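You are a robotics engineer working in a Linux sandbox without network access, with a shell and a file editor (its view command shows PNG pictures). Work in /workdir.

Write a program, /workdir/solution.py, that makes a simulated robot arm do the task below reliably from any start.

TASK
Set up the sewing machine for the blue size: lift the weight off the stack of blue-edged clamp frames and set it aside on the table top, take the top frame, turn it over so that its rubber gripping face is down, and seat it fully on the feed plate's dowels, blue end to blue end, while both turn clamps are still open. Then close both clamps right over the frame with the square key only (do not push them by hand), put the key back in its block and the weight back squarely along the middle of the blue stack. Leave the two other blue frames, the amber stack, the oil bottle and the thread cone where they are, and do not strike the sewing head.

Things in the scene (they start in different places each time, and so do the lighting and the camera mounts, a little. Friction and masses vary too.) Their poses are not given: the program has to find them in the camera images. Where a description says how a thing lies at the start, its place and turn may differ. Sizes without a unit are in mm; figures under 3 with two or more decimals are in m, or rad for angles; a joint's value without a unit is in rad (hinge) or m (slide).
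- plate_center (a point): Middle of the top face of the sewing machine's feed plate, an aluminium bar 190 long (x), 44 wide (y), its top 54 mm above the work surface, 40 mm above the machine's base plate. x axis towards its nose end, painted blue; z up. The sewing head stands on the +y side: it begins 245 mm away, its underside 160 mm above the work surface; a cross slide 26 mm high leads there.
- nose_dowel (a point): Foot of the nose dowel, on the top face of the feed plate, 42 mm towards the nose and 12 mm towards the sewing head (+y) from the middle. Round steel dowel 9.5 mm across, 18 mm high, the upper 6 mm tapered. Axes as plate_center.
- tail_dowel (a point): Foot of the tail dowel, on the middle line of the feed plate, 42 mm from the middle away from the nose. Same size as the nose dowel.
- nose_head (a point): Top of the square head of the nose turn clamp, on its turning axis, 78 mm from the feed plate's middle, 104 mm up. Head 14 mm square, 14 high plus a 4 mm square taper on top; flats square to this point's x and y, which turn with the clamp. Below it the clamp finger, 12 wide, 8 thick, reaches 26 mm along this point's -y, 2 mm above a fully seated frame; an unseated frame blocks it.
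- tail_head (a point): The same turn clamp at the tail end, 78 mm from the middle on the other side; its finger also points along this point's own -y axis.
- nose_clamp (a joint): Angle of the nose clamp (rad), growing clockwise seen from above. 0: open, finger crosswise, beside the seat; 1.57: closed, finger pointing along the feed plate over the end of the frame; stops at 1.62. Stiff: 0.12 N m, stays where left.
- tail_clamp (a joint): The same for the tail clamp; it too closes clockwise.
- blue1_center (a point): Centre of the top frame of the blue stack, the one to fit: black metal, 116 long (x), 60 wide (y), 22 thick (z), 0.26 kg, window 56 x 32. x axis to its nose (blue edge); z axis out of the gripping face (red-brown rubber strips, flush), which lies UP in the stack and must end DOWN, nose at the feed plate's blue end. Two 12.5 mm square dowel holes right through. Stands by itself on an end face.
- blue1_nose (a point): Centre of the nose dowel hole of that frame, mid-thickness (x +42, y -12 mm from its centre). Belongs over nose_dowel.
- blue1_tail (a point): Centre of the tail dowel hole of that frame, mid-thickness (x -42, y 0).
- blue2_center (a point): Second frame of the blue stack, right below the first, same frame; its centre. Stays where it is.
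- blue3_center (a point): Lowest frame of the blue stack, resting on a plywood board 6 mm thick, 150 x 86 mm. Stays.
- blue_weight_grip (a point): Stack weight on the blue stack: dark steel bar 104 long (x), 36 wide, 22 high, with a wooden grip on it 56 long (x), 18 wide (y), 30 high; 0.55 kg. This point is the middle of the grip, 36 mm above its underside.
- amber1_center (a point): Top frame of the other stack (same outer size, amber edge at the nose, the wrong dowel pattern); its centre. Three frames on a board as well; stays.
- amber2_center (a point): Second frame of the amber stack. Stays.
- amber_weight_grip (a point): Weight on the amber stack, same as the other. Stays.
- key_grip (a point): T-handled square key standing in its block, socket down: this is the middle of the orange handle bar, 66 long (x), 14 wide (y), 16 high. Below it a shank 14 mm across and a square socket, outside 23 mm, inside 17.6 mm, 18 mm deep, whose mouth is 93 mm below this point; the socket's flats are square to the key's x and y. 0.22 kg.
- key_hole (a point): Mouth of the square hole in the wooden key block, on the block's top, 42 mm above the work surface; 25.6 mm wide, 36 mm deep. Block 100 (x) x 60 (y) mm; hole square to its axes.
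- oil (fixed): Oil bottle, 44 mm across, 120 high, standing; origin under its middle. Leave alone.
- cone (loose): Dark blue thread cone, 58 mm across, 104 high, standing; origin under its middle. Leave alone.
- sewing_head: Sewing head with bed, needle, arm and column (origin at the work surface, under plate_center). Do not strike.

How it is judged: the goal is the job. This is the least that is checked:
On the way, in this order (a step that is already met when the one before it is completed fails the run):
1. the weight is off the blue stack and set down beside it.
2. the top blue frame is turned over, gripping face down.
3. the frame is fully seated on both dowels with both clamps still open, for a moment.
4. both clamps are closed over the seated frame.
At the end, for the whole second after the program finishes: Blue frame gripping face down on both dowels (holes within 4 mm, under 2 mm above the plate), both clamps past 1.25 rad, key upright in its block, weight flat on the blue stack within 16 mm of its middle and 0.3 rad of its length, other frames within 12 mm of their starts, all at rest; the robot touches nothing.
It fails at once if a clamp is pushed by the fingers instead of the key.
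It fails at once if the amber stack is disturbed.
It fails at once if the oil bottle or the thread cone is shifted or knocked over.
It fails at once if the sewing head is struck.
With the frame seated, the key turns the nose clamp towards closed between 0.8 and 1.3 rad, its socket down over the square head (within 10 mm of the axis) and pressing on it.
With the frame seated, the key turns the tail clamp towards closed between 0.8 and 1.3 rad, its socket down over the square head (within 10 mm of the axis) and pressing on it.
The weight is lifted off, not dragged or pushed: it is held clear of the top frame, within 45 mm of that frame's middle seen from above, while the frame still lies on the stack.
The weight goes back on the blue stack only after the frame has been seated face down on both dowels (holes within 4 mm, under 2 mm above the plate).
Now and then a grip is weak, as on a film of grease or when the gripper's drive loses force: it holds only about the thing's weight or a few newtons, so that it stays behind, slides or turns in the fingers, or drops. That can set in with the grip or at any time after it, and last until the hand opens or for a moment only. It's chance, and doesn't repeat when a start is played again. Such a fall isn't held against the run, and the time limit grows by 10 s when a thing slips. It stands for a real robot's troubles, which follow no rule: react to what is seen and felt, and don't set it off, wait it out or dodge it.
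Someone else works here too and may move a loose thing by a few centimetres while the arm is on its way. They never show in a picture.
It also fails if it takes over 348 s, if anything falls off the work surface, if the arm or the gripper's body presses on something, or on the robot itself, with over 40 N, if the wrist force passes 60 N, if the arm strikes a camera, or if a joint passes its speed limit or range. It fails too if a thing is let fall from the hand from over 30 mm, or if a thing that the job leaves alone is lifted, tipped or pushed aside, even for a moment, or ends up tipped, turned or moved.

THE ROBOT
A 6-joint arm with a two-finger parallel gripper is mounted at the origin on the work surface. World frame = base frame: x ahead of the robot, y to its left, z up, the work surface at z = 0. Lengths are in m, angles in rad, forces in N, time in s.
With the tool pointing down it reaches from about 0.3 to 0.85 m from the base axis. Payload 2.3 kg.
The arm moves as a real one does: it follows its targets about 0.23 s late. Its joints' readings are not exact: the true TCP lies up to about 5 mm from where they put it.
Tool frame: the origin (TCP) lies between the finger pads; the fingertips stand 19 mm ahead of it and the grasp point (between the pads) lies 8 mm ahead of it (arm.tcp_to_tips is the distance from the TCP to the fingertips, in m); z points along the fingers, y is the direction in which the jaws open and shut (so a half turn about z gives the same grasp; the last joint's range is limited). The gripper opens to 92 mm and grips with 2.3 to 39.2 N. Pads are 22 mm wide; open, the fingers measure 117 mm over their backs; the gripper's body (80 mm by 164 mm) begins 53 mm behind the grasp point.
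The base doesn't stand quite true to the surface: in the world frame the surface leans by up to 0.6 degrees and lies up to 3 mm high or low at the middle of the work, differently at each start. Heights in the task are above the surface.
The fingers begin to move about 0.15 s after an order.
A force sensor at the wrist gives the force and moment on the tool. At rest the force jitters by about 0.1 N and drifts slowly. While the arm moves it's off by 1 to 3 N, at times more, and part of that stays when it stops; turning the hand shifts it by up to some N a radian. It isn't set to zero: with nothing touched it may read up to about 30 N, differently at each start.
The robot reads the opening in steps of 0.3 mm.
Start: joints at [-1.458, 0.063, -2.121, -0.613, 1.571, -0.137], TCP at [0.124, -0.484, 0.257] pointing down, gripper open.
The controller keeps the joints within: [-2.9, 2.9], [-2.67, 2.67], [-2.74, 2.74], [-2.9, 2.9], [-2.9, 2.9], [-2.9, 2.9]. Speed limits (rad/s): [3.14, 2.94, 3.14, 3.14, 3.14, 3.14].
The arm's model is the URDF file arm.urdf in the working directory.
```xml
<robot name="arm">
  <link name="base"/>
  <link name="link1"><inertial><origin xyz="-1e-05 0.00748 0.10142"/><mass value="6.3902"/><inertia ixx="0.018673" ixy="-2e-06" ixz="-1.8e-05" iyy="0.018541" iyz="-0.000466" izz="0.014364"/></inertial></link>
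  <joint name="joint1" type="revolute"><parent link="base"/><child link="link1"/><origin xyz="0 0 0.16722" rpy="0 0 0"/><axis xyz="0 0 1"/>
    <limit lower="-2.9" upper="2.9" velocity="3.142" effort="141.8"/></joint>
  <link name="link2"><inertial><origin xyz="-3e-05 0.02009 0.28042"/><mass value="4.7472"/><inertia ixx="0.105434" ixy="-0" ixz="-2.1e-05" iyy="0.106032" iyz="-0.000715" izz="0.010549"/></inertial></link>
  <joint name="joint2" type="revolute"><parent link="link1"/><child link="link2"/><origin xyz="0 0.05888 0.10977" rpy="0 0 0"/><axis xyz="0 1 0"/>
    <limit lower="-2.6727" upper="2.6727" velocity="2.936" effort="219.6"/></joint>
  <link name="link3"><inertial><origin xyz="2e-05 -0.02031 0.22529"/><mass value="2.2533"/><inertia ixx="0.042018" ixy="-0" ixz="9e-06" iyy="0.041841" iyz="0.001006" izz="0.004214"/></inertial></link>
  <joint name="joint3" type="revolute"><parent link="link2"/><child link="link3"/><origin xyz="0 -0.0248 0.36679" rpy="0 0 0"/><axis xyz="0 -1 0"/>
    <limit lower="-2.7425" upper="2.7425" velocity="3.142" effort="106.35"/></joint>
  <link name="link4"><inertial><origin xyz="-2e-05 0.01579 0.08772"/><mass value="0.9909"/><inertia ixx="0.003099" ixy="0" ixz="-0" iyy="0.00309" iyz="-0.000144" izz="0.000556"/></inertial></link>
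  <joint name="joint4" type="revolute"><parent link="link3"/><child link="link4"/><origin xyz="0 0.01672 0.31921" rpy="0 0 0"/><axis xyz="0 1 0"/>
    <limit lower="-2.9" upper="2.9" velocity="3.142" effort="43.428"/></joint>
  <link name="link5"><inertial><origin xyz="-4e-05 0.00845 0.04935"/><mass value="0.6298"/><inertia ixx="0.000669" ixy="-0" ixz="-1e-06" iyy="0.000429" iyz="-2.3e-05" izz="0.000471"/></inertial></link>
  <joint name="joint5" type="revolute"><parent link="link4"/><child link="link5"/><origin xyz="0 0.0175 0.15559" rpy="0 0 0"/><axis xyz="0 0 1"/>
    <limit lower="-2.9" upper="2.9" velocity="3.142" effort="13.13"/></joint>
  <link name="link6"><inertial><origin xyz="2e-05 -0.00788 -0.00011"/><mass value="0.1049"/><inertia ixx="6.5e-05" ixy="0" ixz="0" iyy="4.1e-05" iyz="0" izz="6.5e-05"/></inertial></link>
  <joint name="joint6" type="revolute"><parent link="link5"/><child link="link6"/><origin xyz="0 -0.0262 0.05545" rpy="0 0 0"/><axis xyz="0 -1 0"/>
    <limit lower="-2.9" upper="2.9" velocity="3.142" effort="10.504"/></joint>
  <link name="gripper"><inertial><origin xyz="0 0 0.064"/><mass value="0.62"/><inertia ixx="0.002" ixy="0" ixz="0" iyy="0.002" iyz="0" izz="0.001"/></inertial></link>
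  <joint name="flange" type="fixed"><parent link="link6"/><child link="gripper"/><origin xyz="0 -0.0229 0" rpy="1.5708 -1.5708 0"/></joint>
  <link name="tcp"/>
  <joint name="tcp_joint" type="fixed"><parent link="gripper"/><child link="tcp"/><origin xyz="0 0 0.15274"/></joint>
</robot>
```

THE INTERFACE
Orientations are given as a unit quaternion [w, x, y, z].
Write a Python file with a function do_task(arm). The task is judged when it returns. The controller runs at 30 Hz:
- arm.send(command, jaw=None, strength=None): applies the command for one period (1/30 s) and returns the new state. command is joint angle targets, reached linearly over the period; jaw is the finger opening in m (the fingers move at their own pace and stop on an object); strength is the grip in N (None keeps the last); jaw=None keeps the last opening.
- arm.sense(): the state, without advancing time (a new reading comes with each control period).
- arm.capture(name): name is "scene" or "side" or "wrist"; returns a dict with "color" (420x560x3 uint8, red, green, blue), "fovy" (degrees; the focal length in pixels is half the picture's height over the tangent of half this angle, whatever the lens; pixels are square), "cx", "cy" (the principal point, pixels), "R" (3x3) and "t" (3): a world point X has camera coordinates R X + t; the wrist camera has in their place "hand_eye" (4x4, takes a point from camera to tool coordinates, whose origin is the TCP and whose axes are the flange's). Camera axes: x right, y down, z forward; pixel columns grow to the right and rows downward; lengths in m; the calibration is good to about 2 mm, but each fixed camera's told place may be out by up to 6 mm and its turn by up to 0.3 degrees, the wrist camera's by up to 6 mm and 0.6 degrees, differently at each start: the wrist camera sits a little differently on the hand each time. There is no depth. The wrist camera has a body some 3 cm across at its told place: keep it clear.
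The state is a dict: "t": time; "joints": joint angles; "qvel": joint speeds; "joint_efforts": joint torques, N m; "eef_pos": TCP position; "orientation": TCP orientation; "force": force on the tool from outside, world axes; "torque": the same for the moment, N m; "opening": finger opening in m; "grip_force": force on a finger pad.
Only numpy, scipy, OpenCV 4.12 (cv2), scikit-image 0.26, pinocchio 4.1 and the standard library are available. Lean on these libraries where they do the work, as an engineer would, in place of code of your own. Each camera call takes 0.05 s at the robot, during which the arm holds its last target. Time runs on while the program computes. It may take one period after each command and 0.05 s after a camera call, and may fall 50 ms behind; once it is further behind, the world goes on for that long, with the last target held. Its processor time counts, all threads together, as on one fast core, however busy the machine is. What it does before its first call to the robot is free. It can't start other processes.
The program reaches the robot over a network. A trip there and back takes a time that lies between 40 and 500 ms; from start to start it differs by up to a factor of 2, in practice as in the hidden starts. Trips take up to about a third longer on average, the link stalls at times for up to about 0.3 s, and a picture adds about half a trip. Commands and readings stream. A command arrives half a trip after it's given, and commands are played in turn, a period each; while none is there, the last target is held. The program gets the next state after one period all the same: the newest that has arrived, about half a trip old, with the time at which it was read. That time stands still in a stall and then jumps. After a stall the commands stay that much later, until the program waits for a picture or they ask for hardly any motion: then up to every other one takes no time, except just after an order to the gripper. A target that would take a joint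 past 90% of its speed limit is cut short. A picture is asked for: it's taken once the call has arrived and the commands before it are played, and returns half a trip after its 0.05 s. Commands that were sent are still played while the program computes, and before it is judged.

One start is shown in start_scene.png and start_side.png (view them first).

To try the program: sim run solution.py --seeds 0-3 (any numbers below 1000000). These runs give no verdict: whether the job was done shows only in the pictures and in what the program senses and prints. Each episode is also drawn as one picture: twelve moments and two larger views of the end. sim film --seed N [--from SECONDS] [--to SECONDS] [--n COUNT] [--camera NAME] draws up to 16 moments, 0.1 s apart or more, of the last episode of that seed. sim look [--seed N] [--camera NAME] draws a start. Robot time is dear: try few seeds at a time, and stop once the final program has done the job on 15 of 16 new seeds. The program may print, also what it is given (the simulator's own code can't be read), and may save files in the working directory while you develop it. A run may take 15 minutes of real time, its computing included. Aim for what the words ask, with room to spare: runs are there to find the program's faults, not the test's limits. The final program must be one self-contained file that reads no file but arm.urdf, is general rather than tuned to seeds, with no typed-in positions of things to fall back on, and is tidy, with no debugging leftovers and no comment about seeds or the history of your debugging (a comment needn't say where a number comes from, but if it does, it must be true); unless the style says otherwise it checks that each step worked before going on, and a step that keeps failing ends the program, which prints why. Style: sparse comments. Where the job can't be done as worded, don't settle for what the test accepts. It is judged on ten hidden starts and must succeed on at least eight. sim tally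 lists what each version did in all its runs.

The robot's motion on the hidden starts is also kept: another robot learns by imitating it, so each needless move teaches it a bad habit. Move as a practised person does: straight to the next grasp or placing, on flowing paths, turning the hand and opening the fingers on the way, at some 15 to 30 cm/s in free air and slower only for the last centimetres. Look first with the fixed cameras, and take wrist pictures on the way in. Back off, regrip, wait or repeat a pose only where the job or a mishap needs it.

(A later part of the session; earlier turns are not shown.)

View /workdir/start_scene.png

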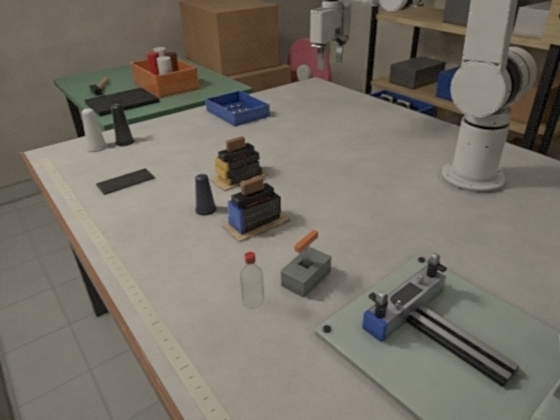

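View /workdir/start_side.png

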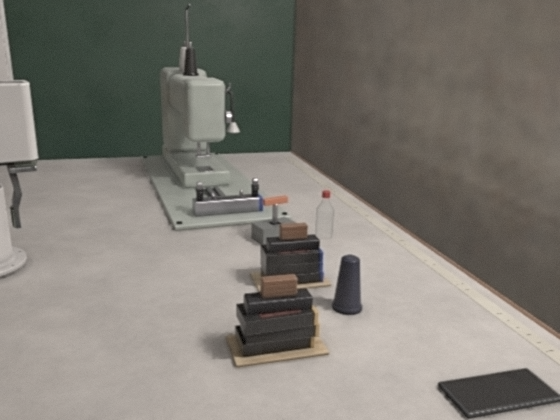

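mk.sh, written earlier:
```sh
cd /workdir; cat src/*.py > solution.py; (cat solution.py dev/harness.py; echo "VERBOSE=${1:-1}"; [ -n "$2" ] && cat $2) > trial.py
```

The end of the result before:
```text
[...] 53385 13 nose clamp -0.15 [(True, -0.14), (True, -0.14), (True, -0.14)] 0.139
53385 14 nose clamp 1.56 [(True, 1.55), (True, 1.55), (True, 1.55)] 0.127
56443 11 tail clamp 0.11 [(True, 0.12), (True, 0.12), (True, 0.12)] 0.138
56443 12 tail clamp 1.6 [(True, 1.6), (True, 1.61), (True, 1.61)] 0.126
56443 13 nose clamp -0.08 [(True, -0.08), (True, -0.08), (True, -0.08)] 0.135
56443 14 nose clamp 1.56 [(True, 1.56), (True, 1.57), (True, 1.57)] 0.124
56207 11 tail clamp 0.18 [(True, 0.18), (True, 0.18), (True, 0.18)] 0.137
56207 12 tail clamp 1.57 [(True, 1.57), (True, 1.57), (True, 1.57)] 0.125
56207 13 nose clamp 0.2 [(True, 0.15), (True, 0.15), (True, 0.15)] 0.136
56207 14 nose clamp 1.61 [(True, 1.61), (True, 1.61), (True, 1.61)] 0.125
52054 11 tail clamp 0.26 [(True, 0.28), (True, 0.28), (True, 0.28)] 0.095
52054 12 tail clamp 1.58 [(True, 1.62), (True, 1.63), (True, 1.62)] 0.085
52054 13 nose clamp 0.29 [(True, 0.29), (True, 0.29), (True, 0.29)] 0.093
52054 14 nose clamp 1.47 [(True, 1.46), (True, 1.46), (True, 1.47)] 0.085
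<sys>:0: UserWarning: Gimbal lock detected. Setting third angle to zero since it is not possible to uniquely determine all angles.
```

```bash
cd /workdir && cat > dev/ed.py <<'E'
def edit(p,*pairs):
    s=open(p).read()
    for a,b in pairs:
        assert s.count(a)==1,(p,a,s.count(a))
        s=s.replace(a,b)
    open(p,'w').write(s)
def between(p,a,b):
    s=open(p).read();i=s.index(a);return s[i:s.index(b,i)]
E
PYTHONPATH=dev python - <<'E'
from ed import *
p='src/f_job.py'
edit(p,(between(p,'        robot, frame = self.robot, self.frame\n\n        def can_go_on','    def plan_seating'),'''        robot, frame, seat = self.robot, self.frame, self.seat()
        seconds = [g for pair in SEAT_GRASPS[1:3] for g in pair if self.reachable(frame, seat, g)]
        seconds.sort(key=lambda g: abs(robot.solve(seat @ g.tool)[5]))

        def can_go_on(T, first, room):
            second = next((g for g in seconds if self.reachable(frame, T, g)), None)
            if second is None:
                return False
            start, end = (robot.solve(backed_off(T @ g.tool, STANDOFF)) for g in (first, second))
            try:
                swing = start + robot.arch(start, end, 0.015).qs(np.linspace(0, 1, 9))
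            except Mishap:
                return False
            return robot.clearances(swing, WIDE_OPEN, None, [frame]).min() > room

        goals = [T @ rest for T in self.spots(frame, (np.pi / 2, -np.pi / 2), 0.11) for rest in ON_END]
        return (self.choose(frame, STAND_GRASPS, goals, partial(can_go_on, room=12 * MM), seat)
                or self.choose(frame, STAND_GRASPS, goals, partial(can_go_on, room=-20 * MM), seat))

'''))
E
python dev/off.py 2>/dev/null | grep -A1 stand; sh dev/mk.sh 0; sim run trial.py --seeds 5-8
```

```text
stand 0.54 [ 165.  -308.7   58.   -28.1   90.     0. ] [-0.834  0.91  -2.07  -1.75   1.846 -0.65 ] [-0.737  0.562 -2.486 -0.85   0.549 -0.869]
seat [-1.768  0.432 -2.316 -0.218  2.354  0.461] [ 0.378  0.902 -2.181 -1.891  1.391  0.425]
--
stand 0.13 [350.  -0.  58.  90.  90.   0.] [-0.931  0.858 -2.123 -1.679  1.915 -0.887] [-0.684  0.425 -2.331 -0.249  2.348  0.48 ]
seat [ 0.347  0.56  -2.472 -0.807  0.538 -0.845] [ 0.269  0.931 -2.105 -1.876  1.499  0.162]
--
stand 0.69 [ 365.  -137.4   58.   -69.4   90.     0. ] [-0.905  0.941 -2.026 -1.778  1.787 -0.486] [-0.048  0.61  -2.389 -0.848  0.532 -0.92 ]
seat [-0.989  0.49  -2.222 -0.216  2.402 -2.633] [ 0.351  0.936 -2.407 -2.172  1.436 -2.83 ]
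--
stand 0.27 [390.  -0.  58.  90.  90.   0.] [-0.93   0.804 -2.138 -1.563  1.965 -1.101] [-0.627  0.478 -2.236 -0.242  2.396  0.527]
seat [ 0.315  0.602 -2.378 -0.803  0.52  -0.897] [ 0.312  0.918 -2.062 -1.798  1.414  0.367]
--
stand 0.29 [350.  -0.  58.  90.  90.   0.] [-0.773  0.946 -1.968 -1.727  1.778 -0.468] [-0.685  0.416 -2.328 -0.235  2.349  0.477]
seat [ 0.346  0.548 -2.474 -0.801  0.539 -0.848] [ 0.332  0.907 -2.1   -1.822  1.409  0.382]
--
stand 0.23 [340.   83.2  58.   76.2  90.    0. ] [-0.482  0.95  -2.239 -2.046  1.647 -0.164] [-0.445  0.419 -2.328 -0.238  2.349  0.477]
seat [ 0.586  0.553 -2.475 -0.806  0.539 -0.848] [ 0.333  0.927 -2.019 -1.767  1.426  0.339]
--
stand 0.38 [426.9 -51.5  58.   96.9  90.    0. ] [-0.466  0.956 -1.931 -1.703  1.775 -0.456] [-0.696  0.536 -2.134 -0.233  2.435  0.575]
seat [ 0.168  0.648 -2.274 -0.784  0.506 -0.944] [ 0.404  0.897 -2.275 -1.986  1.405  0.394]
--
stand 0.88 [ 365.  -137.4   58.   -69.4   90.     0. ] [-0.894  0.831 -2.059 -1.529  1.956 -1.049] [-0.049  0.602 -2.39  -0.842  0.533 -0.923]
seat [-0.989  0.485 -2.219 -0.205  2.402 -2.634] [ 0.327  0.902 -2.191 -1.913  1.42  -2.785]
seed 5: ran (88.37 s, 1.88 s of it while the program computed)
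  peaks (forces smoothed over 0.04 s; joint_speed as a share of its limit): {'wrist_N': 32.04, 'joint_speed': 0.55}
  printed:
          v2 side feed plate 0.12 inn [ 0.  0.  0. -0.  0.  0.]
    run 57542 survey cpu 1.13
     28.7 !! seat frame: the frame has turned too far in the fingers
     60.6 !! close clamp: the key stopped 21 mm above its place
    park_weight@1.1 stand_frame@11.1 seat_frame@21.0 put_aside@28.7 seat_frame@34.1 take_key@43.7 close_clamp@48.4 close_clamp@56.7 close_clamp@60.6 return_key@68.4 return_weight@74.9
    gaps [-0.1, 0.4, 0.0, -0.9, 5.8, 20.8, -1.7, -6.5, 1.0] angles [1.62, 1.61]
seed 6: ran (80.09 s, 1.55 s of it while the program computed)
  peaks (forces smoothed over 0.04 s; joint_speed as a share of its limit): {'wrist_N': 25.27, 'joint_speed': 0.56}
  printed:
    run 54249 survey cpu 0.94
    park_weight@1.3 stand_frame@11.2 seat_frame@21.4 take_key@33.1 close_clamp@38.2 close_clamp@47.5 return_key@56.3 return_weight@65.5
    gaps [4.1, 0.7, -0.0, 0.3, -1.5, -0.7, -6.5, 0.8] angles [1.62, 1.53]
seed 7: ran (56.62 s, 0.97 s of it while the program computed)
  peaks (forces smoothed over 0.04 s; joint_speed as a share of its limit): {'wrist_N': 23.89, 'joint_speed': 0.38}
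  printed:
    run 56120 survey cpu 0.95
     28.7 !! seat frame: a pose is out of reach
     28.7 !! seat frame: a pose is out of reach
     37.1 !! seat frame: a pose is out of reach
     37.1 !! seat frame: a pose is out of reach
     45.4 !! seat frame: a pose is out of reach
     45.4 !! seat frame: a pose is out of reach
     53.8 !! seat frame: a pose is out of reach
    Stopped: 'seat frame' keeps failing
    park_weight@1.6 stand_frame@12.0 seat_frame@21.9 seat_frame@28.7 put_aside@28.7 seat_frame@33.3 seat_frame@37.1 put_aside@37.1 seat_frame@41.6 seat_frame@45.4 put_aside@45.4 seat_frame@49.9
    gaps [0.9, 1.7, 0.0, 0.3, 0.3] angles [0.0, 0.0]
seed 8: ran (86.88 s, 2.17 s of it while the program computed)
  peaks (forces smoothed over 0.04 s; joint_speed as a share of its limit): {'wrist_N': 13.96, 'joint_speed': 0.53}
  printed:
    run 54293 survey cpu 0.94
          v12 wrist tail clamp 0.37 inn [ 0. -0.  0. -0.  0.  0.]
     52.2 !! close clamp: the tail clamp did not close
    park_weight@1.3 stand_frame@13.4 seat_frame@25.1 take_key@37.8 close_clamp@42.4 close_clamp@52.2 close_clamp@54.2 return_key@64.7 return_weight@71.6
    gaps [-6.5, -4.8, -6.5, -6.5, -6.5, -6.5, -3.9] angles [1.55, 1.51]
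seed 5 drawn, picture: /workdir/pics/film_31_5.png
seed 6 drawn, picture: /workdir/pics/film_31_6.png
seed 7 drawn, picture: /workdir/pics/film_31_7.png
seed 8 drawn, picture: /workdir/pics/film_31_8.png
4 run
```

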